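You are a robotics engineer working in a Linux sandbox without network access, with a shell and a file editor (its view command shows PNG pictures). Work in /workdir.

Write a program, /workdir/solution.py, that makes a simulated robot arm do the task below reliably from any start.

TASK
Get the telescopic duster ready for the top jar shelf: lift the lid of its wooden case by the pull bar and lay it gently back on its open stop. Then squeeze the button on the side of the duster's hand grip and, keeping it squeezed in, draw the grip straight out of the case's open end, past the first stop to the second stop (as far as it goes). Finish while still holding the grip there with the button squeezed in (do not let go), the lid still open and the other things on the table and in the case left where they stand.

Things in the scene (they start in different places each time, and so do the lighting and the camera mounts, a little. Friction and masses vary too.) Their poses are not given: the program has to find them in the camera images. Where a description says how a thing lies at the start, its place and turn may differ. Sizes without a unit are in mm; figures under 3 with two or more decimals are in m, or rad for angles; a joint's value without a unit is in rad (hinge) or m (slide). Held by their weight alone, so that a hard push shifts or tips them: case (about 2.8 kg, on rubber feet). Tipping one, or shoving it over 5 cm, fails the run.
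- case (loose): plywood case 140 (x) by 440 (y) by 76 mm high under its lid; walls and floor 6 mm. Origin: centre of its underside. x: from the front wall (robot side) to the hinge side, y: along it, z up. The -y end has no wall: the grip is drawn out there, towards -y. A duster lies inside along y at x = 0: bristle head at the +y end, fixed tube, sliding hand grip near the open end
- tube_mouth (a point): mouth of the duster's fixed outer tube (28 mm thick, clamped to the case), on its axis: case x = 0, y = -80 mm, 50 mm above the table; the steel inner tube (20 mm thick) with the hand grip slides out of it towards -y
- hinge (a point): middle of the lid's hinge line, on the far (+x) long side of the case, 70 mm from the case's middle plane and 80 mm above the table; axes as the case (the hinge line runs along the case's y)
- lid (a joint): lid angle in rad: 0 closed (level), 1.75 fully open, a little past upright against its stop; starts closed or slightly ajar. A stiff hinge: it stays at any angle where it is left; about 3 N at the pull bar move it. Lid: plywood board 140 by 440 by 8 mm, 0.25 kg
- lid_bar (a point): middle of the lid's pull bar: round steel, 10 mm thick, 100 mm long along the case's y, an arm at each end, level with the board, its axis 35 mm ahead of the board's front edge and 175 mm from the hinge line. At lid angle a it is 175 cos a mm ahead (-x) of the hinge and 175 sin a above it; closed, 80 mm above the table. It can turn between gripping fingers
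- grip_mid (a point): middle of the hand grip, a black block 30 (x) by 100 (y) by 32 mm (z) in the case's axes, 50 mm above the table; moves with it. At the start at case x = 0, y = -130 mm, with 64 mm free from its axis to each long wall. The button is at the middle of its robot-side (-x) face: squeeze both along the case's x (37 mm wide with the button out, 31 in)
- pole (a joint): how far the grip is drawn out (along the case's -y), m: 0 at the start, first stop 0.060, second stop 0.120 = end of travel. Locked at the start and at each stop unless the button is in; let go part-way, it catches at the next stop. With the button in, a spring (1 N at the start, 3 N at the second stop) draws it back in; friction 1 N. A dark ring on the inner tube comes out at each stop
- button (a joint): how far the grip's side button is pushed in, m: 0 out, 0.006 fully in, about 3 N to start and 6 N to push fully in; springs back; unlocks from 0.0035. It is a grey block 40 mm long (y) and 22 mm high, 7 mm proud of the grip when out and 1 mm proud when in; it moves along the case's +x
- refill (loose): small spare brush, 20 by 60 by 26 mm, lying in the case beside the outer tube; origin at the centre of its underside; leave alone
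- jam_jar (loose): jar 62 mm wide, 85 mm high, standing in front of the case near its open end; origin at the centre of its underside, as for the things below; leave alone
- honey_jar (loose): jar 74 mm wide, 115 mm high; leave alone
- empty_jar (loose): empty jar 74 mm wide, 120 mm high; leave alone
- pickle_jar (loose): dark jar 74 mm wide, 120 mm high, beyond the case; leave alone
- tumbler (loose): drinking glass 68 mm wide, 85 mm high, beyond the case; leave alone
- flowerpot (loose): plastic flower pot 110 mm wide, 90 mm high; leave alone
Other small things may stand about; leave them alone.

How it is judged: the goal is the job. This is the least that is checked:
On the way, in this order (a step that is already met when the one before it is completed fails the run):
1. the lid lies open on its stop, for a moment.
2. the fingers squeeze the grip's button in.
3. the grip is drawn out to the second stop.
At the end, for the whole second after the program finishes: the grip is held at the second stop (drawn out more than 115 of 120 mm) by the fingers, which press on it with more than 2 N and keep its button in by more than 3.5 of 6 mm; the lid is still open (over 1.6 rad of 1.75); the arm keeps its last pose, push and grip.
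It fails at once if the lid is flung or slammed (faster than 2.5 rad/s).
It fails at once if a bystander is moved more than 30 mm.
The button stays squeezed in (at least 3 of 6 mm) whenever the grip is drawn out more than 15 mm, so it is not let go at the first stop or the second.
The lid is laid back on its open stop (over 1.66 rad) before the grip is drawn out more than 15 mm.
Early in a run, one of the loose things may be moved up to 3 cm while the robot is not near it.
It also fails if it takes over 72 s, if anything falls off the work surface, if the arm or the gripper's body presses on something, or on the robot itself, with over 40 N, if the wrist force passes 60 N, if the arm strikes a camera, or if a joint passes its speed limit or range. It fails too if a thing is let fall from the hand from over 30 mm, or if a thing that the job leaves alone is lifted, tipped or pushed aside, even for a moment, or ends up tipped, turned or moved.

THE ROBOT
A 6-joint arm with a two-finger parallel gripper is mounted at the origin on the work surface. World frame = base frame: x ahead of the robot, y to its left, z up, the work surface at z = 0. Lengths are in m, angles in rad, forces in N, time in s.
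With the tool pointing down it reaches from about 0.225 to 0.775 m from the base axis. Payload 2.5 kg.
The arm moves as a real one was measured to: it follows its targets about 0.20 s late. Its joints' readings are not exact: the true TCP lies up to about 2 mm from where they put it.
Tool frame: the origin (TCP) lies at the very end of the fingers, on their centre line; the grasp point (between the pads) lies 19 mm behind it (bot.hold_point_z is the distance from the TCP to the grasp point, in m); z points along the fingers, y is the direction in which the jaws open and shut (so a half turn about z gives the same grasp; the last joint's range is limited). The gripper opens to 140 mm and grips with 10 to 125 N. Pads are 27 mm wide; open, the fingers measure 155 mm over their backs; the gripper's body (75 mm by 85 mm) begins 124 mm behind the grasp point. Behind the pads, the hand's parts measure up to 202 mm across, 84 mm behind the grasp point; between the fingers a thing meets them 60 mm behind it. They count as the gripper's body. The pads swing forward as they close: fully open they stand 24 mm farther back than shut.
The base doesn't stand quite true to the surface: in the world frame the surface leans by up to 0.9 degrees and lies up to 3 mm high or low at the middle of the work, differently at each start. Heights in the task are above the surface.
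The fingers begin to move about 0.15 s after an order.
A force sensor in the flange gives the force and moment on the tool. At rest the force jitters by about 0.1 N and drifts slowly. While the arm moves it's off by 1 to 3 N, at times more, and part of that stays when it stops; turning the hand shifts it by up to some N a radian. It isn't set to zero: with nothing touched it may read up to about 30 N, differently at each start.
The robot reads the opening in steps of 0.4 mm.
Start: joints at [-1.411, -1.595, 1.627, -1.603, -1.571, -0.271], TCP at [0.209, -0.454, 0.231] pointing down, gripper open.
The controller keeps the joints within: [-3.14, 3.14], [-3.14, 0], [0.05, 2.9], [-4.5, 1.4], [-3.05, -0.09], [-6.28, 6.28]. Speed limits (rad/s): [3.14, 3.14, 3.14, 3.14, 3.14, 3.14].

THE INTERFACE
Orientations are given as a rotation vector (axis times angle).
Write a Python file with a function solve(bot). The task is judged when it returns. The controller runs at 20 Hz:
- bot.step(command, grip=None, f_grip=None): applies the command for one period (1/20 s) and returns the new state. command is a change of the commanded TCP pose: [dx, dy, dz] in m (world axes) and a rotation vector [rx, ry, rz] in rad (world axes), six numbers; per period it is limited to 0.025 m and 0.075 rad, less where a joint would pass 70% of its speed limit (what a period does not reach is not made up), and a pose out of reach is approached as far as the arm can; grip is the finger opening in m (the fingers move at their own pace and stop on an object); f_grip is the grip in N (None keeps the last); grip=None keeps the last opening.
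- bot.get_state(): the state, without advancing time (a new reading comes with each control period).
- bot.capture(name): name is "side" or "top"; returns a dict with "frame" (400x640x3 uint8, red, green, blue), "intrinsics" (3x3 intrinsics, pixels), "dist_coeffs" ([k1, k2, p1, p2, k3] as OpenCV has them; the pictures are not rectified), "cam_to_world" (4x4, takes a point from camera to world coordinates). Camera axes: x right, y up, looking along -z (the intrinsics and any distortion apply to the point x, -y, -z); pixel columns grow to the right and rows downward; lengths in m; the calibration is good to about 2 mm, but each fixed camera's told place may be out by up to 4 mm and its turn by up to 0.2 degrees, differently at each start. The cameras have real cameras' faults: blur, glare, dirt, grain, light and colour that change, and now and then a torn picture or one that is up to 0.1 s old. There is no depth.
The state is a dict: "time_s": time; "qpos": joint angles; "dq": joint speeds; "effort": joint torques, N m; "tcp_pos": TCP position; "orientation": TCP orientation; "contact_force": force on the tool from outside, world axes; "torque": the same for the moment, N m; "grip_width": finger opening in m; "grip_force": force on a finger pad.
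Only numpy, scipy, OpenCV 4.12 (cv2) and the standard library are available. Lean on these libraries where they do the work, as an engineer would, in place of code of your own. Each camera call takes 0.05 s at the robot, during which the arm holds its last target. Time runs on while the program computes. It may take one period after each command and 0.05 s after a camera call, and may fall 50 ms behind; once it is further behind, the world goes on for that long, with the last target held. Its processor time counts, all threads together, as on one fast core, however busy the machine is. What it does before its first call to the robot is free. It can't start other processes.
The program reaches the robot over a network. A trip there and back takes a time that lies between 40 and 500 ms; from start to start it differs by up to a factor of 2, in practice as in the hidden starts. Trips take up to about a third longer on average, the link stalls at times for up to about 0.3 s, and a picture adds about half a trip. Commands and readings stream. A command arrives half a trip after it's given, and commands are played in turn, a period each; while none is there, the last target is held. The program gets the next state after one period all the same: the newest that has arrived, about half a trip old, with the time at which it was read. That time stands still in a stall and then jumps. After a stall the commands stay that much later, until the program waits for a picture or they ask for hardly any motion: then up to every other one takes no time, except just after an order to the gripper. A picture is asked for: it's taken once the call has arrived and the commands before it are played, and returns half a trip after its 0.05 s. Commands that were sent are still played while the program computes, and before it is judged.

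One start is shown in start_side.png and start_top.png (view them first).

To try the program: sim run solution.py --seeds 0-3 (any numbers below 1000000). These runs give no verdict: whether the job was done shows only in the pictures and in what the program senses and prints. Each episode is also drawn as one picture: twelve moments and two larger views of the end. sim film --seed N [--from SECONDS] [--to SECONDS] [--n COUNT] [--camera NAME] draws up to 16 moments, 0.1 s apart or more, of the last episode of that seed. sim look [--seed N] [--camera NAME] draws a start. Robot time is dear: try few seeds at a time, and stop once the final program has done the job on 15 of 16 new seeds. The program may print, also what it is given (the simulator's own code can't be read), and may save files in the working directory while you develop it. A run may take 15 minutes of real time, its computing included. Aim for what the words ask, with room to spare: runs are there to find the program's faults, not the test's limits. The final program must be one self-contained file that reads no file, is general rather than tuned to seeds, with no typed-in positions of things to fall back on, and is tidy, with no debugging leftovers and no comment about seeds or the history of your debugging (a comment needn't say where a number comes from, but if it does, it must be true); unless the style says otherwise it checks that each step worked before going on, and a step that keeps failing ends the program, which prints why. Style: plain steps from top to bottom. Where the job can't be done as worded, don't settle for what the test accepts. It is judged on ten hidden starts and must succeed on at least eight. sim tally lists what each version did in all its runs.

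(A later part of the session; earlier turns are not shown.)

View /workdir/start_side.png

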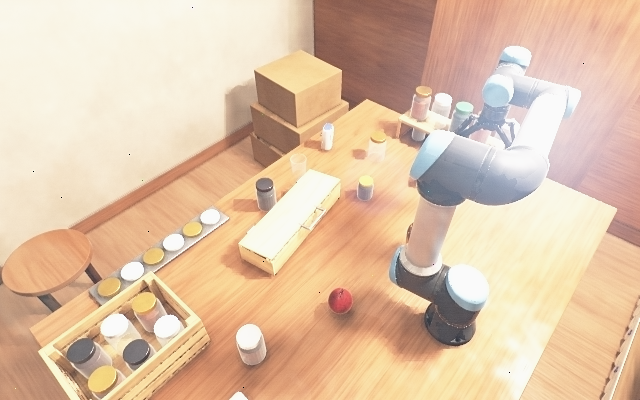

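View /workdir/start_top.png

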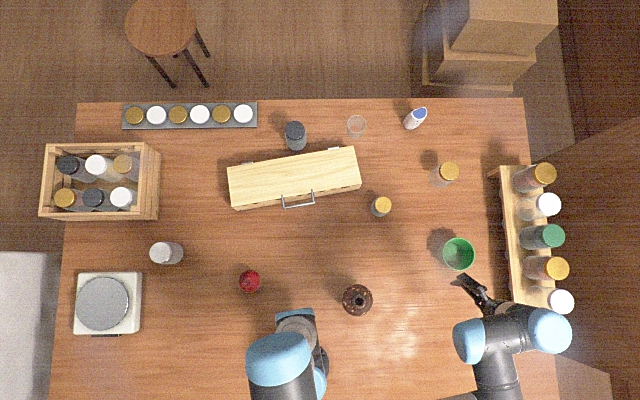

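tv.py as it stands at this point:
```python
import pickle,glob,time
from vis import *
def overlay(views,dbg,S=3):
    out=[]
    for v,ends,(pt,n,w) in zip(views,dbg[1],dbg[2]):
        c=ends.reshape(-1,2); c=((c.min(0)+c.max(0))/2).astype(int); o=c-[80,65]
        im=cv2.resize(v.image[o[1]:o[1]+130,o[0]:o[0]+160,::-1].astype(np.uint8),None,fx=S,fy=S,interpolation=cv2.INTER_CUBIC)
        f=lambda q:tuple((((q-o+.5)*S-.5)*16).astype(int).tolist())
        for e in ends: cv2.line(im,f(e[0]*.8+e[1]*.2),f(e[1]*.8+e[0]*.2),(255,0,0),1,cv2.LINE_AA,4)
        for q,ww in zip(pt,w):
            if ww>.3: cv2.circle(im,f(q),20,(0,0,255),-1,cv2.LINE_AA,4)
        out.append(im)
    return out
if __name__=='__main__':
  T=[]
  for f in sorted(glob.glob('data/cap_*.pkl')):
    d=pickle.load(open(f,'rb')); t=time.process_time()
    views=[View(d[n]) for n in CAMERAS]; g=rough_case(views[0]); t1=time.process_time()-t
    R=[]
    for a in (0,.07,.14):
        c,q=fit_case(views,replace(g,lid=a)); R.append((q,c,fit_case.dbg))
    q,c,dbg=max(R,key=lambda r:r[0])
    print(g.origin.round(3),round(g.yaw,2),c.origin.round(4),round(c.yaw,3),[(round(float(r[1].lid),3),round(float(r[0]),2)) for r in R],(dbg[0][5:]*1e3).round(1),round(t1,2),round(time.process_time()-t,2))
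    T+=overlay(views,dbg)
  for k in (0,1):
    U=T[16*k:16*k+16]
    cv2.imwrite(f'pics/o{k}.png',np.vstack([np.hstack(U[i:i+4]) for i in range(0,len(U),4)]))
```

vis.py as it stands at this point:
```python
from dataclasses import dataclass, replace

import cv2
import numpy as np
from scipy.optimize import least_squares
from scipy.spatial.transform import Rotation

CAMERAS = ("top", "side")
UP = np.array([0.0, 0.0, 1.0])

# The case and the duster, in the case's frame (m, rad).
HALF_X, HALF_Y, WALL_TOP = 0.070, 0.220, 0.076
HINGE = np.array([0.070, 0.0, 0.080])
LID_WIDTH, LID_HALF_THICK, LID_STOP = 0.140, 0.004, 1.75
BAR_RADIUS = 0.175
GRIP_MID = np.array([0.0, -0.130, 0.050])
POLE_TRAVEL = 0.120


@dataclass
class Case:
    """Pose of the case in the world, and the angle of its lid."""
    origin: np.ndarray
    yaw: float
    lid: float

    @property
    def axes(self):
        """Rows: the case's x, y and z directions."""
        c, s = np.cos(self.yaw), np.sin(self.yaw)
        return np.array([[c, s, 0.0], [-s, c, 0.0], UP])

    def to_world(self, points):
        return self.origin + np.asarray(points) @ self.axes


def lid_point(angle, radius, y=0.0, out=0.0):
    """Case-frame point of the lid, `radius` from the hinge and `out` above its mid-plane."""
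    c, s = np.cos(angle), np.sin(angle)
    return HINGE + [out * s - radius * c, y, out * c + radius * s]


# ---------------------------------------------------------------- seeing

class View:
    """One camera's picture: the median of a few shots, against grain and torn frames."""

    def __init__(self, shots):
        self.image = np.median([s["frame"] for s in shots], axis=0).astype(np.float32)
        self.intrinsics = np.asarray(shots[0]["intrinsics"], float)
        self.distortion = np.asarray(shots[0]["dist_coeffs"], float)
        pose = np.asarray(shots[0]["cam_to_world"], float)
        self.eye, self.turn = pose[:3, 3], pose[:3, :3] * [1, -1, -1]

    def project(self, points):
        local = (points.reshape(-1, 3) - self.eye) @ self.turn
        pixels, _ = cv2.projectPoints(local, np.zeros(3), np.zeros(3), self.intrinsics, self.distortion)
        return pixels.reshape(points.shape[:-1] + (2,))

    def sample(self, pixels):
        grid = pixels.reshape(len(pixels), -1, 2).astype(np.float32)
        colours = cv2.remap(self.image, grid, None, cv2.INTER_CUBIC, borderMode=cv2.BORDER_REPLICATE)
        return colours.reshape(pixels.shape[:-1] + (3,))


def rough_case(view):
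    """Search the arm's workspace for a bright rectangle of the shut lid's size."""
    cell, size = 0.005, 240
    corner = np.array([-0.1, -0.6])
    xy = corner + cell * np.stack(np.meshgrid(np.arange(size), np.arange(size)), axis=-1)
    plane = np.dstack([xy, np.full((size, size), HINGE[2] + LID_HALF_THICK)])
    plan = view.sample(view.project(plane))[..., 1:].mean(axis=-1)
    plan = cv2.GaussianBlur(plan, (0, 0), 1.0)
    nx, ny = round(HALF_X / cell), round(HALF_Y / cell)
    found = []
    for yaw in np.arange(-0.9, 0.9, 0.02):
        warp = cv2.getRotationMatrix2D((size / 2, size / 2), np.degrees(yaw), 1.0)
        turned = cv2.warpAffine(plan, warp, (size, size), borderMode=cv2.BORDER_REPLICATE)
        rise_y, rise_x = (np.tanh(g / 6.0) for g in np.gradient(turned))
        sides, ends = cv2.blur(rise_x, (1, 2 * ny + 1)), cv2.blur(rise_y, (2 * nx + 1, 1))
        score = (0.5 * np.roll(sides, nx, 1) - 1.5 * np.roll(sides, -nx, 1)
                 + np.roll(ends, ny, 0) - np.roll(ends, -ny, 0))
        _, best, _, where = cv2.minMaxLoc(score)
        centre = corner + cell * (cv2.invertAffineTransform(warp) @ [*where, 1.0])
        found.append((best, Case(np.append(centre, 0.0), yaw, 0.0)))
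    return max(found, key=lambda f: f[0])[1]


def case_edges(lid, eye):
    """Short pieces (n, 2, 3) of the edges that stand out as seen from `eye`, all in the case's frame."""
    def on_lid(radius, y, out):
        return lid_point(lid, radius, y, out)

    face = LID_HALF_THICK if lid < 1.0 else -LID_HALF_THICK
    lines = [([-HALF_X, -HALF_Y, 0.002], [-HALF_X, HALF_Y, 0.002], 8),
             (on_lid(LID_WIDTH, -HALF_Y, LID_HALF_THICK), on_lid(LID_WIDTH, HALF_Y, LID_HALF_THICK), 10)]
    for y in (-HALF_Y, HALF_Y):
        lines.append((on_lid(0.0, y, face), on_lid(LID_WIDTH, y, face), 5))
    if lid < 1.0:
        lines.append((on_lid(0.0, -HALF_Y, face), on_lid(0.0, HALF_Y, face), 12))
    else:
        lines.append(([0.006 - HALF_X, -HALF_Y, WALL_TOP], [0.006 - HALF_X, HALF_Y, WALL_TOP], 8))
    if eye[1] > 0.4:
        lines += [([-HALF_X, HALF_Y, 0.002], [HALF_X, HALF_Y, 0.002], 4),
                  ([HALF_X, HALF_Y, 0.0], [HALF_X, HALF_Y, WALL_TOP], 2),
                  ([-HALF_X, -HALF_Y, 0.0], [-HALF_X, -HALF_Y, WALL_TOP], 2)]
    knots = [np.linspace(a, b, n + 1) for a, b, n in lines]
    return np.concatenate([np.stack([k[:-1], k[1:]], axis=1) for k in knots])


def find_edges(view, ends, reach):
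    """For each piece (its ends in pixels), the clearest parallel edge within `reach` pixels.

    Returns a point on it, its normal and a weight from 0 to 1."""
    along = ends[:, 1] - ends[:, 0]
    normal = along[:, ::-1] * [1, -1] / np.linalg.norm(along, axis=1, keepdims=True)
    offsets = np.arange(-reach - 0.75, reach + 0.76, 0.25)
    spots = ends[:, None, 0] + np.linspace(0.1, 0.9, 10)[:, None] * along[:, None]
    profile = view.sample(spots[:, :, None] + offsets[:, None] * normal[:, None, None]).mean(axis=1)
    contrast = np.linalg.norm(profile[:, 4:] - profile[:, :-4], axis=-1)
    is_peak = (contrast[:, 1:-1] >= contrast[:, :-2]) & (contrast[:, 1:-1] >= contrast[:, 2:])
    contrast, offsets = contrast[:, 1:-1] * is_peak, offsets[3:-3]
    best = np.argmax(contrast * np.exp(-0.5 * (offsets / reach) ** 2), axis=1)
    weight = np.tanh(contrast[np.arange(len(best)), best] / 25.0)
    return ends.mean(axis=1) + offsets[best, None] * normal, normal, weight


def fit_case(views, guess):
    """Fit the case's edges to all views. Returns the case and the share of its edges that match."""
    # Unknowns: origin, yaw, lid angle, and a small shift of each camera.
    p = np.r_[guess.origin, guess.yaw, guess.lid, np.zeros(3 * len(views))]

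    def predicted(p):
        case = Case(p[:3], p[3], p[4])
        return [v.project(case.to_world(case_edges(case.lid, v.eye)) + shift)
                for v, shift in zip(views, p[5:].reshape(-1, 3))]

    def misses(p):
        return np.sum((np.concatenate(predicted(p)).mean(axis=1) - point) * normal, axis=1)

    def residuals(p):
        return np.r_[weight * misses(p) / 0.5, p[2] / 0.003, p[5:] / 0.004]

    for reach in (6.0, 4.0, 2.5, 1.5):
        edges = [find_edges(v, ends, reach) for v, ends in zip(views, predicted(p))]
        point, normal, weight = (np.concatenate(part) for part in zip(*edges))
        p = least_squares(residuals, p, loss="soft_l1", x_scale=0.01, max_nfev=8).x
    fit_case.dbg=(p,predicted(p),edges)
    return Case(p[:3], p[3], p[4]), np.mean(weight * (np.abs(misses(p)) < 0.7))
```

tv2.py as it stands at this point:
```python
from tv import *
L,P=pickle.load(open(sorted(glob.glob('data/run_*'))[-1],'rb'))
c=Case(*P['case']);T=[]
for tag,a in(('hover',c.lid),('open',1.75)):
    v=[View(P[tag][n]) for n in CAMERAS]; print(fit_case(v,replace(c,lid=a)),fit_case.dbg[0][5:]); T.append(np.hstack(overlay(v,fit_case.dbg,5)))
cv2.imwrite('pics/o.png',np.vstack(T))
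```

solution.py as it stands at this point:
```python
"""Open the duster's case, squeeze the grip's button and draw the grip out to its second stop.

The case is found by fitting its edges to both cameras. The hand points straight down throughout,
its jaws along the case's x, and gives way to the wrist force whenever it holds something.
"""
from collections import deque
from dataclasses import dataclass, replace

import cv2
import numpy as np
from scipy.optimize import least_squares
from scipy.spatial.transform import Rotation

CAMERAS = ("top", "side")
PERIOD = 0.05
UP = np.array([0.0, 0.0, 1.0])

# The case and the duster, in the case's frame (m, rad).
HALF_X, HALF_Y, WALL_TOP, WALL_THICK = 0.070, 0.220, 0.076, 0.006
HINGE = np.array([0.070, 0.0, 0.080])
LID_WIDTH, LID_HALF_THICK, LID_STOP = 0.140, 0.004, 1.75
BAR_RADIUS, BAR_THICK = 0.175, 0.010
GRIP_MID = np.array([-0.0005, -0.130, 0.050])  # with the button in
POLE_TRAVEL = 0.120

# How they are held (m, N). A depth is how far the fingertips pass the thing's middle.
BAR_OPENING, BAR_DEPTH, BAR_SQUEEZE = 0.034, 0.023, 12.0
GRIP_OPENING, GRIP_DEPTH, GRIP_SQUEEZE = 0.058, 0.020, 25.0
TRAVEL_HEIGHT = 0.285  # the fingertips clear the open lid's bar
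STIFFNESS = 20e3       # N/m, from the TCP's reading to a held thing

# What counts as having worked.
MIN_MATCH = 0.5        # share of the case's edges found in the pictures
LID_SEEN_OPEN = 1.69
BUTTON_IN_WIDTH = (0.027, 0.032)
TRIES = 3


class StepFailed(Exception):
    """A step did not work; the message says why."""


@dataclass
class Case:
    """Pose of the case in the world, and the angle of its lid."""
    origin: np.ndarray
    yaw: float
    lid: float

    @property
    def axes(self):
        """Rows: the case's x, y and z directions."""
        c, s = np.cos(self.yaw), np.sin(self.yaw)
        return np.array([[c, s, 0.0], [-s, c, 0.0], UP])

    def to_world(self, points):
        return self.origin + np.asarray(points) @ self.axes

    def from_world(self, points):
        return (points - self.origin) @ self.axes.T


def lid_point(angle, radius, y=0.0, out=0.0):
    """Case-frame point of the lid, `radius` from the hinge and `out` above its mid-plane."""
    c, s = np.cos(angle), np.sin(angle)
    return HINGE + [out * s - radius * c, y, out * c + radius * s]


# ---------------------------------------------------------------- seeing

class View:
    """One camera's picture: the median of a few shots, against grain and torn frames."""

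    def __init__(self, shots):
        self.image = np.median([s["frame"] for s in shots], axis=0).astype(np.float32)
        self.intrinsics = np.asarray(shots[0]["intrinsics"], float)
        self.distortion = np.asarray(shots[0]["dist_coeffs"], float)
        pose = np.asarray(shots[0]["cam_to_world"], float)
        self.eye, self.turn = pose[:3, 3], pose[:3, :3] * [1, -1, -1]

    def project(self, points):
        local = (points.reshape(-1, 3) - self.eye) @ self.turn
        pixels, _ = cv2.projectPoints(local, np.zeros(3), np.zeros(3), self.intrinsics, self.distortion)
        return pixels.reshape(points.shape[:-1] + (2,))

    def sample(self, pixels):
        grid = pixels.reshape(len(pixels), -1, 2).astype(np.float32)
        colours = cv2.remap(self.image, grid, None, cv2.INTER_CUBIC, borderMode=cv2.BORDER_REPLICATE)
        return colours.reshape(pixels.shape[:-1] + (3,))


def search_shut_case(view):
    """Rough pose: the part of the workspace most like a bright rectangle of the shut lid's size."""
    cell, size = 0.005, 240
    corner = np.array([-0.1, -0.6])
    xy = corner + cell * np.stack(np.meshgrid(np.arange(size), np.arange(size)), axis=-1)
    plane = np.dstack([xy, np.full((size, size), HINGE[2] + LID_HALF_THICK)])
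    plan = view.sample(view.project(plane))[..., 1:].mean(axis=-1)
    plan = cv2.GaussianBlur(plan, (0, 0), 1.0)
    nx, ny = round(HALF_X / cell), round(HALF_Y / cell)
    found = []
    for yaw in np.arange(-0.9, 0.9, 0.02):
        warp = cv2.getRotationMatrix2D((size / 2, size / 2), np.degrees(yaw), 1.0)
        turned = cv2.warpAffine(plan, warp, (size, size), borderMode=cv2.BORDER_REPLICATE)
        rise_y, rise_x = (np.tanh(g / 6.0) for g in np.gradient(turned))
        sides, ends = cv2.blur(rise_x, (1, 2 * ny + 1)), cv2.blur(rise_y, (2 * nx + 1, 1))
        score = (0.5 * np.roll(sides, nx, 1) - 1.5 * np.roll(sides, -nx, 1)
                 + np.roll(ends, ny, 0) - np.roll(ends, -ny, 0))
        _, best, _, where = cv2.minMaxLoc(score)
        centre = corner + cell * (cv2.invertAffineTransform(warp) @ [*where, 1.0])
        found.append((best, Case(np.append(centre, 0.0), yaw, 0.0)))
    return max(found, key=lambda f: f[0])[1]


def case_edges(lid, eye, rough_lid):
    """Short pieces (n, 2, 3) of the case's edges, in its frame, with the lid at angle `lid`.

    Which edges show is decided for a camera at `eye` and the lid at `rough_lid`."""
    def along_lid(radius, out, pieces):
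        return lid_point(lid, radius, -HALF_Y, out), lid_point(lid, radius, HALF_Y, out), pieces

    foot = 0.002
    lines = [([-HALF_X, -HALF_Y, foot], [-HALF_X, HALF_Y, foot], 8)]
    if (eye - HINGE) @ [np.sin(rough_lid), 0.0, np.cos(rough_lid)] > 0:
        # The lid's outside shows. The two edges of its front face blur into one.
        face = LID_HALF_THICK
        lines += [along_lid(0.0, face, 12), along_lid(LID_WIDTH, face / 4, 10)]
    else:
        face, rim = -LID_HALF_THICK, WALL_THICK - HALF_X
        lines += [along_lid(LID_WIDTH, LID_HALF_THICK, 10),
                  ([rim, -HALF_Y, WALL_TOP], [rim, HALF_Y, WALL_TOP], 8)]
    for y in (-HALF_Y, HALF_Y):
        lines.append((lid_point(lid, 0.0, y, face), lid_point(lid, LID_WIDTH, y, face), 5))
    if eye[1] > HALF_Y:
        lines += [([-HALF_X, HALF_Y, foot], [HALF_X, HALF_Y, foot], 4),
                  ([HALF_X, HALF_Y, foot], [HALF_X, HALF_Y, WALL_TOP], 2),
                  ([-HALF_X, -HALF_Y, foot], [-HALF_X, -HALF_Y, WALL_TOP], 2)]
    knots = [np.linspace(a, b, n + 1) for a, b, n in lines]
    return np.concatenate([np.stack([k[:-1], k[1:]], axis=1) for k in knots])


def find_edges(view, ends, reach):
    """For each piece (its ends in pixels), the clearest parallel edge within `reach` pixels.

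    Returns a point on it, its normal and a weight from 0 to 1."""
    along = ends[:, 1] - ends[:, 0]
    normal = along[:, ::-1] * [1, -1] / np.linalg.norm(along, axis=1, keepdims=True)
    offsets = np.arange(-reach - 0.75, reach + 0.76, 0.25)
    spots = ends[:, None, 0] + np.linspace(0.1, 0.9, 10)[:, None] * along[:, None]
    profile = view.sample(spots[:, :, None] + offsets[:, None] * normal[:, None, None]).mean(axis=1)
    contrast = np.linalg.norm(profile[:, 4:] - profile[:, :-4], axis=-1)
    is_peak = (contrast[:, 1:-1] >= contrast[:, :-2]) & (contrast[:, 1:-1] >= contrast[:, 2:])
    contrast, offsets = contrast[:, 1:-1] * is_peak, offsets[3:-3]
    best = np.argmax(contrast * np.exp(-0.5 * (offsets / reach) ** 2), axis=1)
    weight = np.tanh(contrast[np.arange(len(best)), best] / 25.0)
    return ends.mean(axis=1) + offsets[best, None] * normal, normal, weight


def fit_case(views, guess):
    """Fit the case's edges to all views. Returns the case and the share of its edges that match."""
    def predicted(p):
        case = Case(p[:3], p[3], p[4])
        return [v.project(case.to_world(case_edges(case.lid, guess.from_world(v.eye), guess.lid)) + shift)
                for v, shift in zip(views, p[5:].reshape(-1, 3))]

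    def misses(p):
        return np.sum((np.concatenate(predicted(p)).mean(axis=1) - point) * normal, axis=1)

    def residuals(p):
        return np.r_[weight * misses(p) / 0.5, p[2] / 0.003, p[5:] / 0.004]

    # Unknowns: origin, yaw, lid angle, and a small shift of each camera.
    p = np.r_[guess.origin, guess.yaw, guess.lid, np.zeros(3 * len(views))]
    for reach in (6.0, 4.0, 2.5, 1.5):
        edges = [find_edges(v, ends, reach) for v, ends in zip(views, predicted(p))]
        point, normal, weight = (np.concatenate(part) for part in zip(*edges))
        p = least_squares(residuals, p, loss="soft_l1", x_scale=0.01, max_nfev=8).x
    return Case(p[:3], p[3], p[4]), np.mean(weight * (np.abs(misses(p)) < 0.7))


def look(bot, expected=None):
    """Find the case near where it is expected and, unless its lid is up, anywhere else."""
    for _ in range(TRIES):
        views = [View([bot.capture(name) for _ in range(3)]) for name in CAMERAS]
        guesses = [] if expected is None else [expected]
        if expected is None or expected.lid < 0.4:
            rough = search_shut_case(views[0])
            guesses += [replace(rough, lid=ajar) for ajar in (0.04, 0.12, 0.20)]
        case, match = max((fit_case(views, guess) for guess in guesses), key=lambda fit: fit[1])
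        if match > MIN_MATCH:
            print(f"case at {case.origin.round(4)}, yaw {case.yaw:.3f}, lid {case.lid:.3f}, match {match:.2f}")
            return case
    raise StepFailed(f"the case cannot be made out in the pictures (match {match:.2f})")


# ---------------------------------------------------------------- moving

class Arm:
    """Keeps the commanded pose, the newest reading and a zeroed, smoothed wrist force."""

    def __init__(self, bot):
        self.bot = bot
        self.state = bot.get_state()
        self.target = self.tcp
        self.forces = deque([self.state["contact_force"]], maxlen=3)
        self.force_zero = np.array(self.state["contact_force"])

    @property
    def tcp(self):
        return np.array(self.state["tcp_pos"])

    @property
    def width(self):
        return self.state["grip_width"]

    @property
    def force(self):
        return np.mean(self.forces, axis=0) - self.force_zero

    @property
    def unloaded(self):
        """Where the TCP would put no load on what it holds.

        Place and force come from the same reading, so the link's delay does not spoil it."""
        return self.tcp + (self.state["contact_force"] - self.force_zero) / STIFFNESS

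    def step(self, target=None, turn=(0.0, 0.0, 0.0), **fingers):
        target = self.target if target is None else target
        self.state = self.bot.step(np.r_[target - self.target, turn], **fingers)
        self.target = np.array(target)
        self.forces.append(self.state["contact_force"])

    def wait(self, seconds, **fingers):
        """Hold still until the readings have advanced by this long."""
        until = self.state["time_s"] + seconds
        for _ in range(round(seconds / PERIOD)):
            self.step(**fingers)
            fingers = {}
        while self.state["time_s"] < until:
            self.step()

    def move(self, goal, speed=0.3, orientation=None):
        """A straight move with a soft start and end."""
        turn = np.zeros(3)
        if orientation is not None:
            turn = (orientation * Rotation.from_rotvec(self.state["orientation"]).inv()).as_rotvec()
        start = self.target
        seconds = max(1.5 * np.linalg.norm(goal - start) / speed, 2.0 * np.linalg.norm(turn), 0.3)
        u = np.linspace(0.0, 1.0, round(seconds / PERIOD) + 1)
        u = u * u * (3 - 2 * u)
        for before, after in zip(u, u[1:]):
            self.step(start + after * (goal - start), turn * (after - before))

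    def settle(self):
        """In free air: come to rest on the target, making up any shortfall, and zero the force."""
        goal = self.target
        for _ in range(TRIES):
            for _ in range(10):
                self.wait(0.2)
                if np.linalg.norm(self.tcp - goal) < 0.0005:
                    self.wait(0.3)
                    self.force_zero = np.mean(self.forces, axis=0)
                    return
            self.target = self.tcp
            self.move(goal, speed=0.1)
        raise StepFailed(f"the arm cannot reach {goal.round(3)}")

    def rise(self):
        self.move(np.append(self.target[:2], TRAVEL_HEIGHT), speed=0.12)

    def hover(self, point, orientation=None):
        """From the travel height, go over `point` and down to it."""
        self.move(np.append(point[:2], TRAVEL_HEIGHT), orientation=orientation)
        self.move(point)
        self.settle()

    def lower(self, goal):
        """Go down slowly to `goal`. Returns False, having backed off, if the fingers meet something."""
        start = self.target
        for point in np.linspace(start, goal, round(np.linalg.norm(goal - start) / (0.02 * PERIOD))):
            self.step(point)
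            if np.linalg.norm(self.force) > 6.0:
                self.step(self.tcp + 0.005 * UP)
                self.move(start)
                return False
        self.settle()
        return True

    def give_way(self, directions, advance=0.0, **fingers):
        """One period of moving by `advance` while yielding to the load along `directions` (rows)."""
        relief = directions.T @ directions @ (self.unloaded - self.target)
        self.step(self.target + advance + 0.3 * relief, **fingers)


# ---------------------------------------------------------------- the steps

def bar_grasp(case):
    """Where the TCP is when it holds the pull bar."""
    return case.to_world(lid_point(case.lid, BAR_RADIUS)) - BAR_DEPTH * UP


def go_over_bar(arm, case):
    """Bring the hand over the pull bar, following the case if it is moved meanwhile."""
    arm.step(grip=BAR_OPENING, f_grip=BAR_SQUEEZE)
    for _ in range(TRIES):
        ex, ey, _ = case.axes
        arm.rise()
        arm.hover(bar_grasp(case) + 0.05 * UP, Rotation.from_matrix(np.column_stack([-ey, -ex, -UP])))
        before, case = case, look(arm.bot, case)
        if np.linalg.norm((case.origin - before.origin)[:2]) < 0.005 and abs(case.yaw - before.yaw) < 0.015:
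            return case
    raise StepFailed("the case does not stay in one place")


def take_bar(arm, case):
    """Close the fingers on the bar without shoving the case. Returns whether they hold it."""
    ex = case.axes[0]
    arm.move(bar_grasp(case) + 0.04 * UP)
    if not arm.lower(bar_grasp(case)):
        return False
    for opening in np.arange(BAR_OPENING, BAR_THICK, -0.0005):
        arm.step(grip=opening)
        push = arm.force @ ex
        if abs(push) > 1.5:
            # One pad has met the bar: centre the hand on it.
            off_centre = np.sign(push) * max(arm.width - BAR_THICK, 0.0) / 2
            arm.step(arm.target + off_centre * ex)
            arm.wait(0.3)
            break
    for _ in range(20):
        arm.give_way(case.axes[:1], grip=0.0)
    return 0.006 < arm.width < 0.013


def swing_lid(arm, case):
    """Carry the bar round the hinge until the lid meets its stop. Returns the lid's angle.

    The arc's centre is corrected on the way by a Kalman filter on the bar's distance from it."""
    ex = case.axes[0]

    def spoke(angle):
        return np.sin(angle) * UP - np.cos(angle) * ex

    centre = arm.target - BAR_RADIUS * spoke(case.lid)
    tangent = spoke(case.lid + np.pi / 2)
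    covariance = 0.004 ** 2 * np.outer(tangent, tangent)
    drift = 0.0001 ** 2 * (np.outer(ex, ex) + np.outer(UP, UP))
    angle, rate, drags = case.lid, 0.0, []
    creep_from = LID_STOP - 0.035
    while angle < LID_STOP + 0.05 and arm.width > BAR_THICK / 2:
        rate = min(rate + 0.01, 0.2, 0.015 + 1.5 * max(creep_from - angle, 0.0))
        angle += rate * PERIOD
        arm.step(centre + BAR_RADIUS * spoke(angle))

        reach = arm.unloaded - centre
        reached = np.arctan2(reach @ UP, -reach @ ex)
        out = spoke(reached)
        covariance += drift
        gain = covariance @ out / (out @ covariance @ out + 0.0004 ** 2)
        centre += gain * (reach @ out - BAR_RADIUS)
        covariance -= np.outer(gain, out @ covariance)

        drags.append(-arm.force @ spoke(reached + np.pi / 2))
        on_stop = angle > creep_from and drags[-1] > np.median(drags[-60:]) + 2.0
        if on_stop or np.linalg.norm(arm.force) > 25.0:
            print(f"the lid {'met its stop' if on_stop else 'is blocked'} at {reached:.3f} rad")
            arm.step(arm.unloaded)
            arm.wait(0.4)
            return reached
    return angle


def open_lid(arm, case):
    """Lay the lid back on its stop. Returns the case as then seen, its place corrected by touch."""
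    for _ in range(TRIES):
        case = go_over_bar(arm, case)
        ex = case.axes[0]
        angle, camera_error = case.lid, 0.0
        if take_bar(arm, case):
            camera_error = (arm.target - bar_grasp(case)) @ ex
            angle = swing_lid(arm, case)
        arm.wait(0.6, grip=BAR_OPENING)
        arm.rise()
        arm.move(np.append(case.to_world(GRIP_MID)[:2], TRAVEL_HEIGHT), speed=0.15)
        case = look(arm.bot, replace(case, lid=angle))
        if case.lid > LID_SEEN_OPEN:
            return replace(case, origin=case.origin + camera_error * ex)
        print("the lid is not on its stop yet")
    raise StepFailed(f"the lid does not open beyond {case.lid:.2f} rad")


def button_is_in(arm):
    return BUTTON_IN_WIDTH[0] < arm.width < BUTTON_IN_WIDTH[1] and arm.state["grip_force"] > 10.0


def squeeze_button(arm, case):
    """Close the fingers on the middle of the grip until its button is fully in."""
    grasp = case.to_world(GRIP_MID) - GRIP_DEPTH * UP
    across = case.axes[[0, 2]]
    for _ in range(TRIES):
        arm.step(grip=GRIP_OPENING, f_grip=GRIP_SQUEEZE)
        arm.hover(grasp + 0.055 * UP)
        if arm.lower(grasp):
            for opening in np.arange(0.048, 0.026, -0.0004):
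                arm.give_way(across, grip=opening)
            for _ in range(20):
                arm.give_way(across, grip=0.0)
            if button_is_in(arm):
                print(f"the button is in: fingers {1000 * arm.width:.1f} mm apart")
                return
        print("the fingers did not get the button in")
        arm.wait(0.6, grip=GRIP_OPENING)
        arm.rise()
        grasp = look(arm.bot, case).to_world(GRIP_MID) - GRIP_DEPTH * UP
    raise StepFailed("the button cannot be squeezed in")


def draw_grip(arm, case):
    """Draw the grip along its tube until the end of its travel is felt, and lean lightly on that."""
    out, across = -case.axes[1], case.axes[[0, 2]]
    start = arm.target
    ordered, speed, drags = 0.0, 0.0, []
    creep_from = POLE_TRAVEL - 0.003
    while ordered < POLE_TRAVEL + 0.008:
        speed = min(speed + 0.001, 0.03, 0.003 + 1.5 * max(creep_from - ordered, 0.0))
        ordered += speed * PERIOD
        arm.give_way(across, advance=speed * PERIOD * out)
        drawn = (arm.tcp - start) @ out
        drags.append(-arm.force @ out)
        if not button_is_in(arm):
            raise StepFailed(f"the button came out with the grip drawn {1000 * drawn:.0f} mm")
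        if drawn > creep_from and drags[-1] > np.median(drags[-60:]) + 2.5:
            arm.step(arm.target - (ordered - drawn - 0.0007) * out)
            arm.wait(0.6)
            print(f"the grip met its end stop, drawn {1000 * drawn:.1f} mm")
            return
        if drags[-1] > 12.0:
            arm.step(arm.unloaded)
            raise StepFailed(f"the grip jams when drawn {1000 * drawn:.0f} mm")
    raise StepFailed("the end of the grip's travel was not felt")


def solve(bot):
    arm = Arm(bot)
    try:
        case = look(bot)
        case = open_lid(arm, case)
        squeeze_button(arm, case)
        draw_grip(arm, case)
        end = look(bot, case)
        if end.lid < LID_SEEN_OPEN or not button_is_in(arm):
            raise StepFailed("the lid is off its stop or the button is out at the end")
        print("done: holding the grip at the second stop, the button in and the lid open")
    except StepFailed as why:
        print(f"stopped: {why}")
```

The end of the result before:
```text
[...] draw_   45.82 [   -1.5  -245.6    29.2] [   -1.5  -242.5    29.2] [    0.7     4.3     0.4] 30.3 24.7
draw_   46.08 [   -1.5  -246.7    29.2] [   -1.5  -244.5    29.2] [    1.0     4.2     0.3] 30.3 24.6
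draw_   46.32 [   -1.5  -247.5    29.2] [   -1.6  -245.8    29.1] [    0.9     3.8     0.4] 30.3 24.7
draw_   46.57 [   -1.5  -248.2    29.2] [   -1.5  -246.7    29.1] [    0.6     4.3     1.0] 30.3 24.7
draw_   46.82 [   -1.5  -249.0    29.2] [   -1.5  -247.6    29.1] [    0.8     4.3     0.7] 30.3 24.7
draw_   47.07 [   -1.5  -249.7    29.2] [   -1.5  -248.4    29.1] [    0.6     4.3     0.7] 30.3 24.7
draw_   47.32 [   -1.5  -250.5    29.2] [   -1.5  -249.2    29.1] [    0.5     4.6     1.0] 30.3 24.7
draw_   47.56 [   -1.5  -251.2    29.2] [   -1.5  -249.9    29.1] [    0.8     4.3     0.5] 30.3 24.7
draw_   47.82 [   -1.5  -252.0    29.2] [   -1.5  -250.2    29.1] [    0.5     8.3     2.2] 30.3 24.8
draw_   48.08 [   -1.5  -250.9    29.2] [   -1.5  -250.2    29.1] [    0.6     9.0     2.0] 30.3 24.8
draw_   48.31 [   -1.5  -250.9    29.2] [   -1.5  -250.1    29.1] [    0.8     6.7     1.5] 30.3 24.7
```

```bash
cd /workdir; python3 - <<'E'
s=open('/workdir/solution.py').read()
s=s.replace('''from it."""
    ex = case.axes[0]
''','''from it,
    and gives way along the bar."""
    ex, ey, _ = case.axes
''').replace("centre += gain * (reach @ out - BAR_RADIUS)","centre += gain * (reach @ out - BAR_RADIUS) + 0.2 * (reach @ ey) * ey")
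open('/workdir/solution.py','w').write(s)
E
cat solution.py dev_tail.py > dev.py; sim run dev.py --seeds 6,9,11,13 | grep -v drawn,
```

```text
seed 6: ran (50.89 s, 0.91 s of it while the program computed)
  peaks (forces smoothed over 0.04 s; joint_speed as a share of its limit): {'wrist_N': 12.11, 'joint_speed': 0.28}
  printed:
    case at [ 0.6435 -0.0229  0.0015], yaw 0.059, lid 0.102, match 0.92
    case at [ 0.6432 -0.0227  0.0015], yaw 0.057, lid 0.108, match 0.80
    the lid met its stop at 1.746 rad
    case at [ 6.441e-01 -2.240e-02 -5.000e-04], yaw 0.056, lid 1.761, match 0.89
    the button is in: fingers 30.3 mm apart
    the grip met its end stop, drawn 120.4 mm
    case at [ 6.434e-01 -2.260e-02  6.000e-04], yaw 0.056, lid 1.759, match 0.92
    done: holding the grip at the second stop, the button in and the lid open
    16689802.pkl {'take_': 2.8, 'swing': 7.1, 'squee': 7.1, 'draw_': 12.4} end [-0.3  6.2  2.1]
seed 9: ran (49.95 s, 0.97 s of it while the program computed)
  peaks (forces smoothed over 0.04 s; joint_speed as a share of its limit): {'wrist_N': 11.65, 'joint_speed': 0.24}
  printed:
    case at [ 6.34e-01 -2.15e-02 -1.00e-04], yaw 0.284, lid 0.119, match 0.90
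    case at [ 6.345e-01 -2.160e-02 -4.000e-04], yaw 0.282, lid 0.119, match 0.78
    the lid met its stop at 1.746 rad
    case at [ 0.6307 -0.0225 -0.0014], yaw 0.287, lid 1.803, match 0.65
    the button is in: fingers 30.3 mm apart
    the grip met its end stop, drawn 120.2 mm
    case at [ 0.6319 -0.0231 -0.0035], yaw 0.284, lid 1.803, match 0.59
    done: holding the grip at the second stop, the button in and the lid open
    16689126.pkl {'take_': 8.5, 'swing': 7.2, 'squee': 9.1, 'draw_': 12.3} end [-0.5  6.5  2.2]
seed 11: ran (51.47 s, 0.98 s of it while the program computed)
  peaks (forces smoothed over 0.04 s; joint_speed as a share of its limit): {'wrist_N': 10.4, 'joint_speed': 0.3}
  printed:
    case at [0.5165 0.2123 0.0006], yaw 0.167, lid 0.020, match 0.88
    case at [0.5137 0.2131 0.0028], yaw 0.168, lid 0.027, match 0.73
    the lid met its stop at 1.733 rad
    case at [5.162e-01 2.131e-01 4.000e-04], yaw 0.168, lid 1.743, match 0.78
    the button is in: fingers 29.9 mm apart
    the grip met its end stop, drawn 120.3 mm
    case at [ 0.5174  0.2147 -0.0025], yaw 0.166, lid 1.752, match 0.90
    done: holding the grip at the second stop, the button in and the lid open
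    16684469.pkl {'take_': 8.8, 'swing': 7.9, 'squee': 8.2, 'draw_': 10.8} end [0.3 6.2 2.3]
seed 13: ran (51.13 s, 1.0 s of it while the program computed)
  peaks (forces smoothed over 0.04 s; joint_speed as a share of its limit): {'wrist_N': 11.57, 'joint_speed': 0.33}
  printed:
    case at [0.4599 0.2734 0.0006], yaw 0.309, lid 0.193, match 0.92
    case at [4.598e-01 2.735e-01 4.000e-04], yaw 0.310, lid 0.199, match 0.78
    the lid met its stop at 1.742 rad
    case at [ 0.4565  0.2727 -0.0069], yaw 0.311, lid 1.759, match 0.66
    the button is in: fingers 30.3 mm apart
    the grip met its end stop, drawn 120.3 mm
    case at [ 0.4607  0.2835 -0.0173], yaw 0.297, lid 1.757, match 0.58
    done: holding the grip at the second stop, the button in and the lid open
    16687832.pkl {'take_': 11.0, 'swing': 7.5, 'squee': 10.5, 'draw_': 11.7} end [0.7 6.3 1.7]
4 run
```

```bash
cd /workdir; cat > tv4.py <<'E'
import sys,pickle,glob
src=open('solution.py').read().replace("    return Case(p[:3], p[3], p[4]), np.mean","    fit_case.dbg=(p,predicted(p),edges)\n    return Case(p[:3], p[3], p[4]), np.mean")
from tv import overlay
exec(src)
T=[]
for k in sys.argv[1:]:
    L,P=pickle.load(open(glob.glob('data/run_*%s.pkl'%k)[0],'rb')); c=Case(*P['case']);S=P['shots'];row=[]
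    for s in (S[-12:-6],S[-6:]):
        v=[View(s[:3]),View(s[3:])]; print(fit_case(v,replace(c,lid=1.745)),fit_case.dbg[0][5:].round(4)); row+=overlay(v,fit_case.dbg,3)
    T.append(np.hstack(row))
cv2.imwrite('pics/o.png',np.vstack(T))
E
python3 tv4.py 16689126 16687832 16684469
```

View /workdir/pics/o.png

```text
(Case(origin=array([ 0.63127901, -0.02284513, -0.00131506]), yaw=np.float64(0.28585404052638047), lid=np.float64(1.8013356333737882)), np.float32(0.649741)) [ 0.0006 -0.0036  0.0018 -0.0006  0.0036 -0.0114]
(Case(origin=array([ 0.63195134, -0.02314518, -0.00338843]), yaw=np.float64(0.28286124924461115), lid=np.float64(1.8031489296515286)), np.float32(0.5758532)) [ 0.0006 -0.0025 -0.0002 -0.0006  0.0025 -0.0113]
(Case(origin=array([ 0.45680788,  0.27292706, -0.00808108]), yaw=np.float64(0.31038687999371184), lid=np.float64(1.760621585660036)), np.float32(0.65073717)) [ 0.0014 -0.002  -0.0029 -0.0014  0.002  -0.0036]
(Case(origin=array([ 0.45926933,  0.28149744, -0.02069999]), yaw=np.float64(0.28629877489053246), lid=np.float64(1.791416117415789)), np.float32(0.6545306)) [-0.0018  0.0101 -0.0081  0.0018 -0.0101 -0.0019]
(Case(origin=array([5.16242363e-01, 2.13096437e-01, 4.03586184e-04]), yaw=np.float64(0.16810557264371057), lid=np.float64(1.742998379418011)), np.float32(0.78046674)) [-0.0026 -0.0016  0.0001  0.0026  0.0016  0.0006]
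(Case(origin=array([ 0.51749047,  0.21471733, -0.00299016]), yaw=np.float64(0.16622100236416593), lid=np.float64(1.751831063294975)), np.float32(0.8908125)) [-0.0034  0.0008 -0.0052  0.0034 -0.0008 -0.0006]
```

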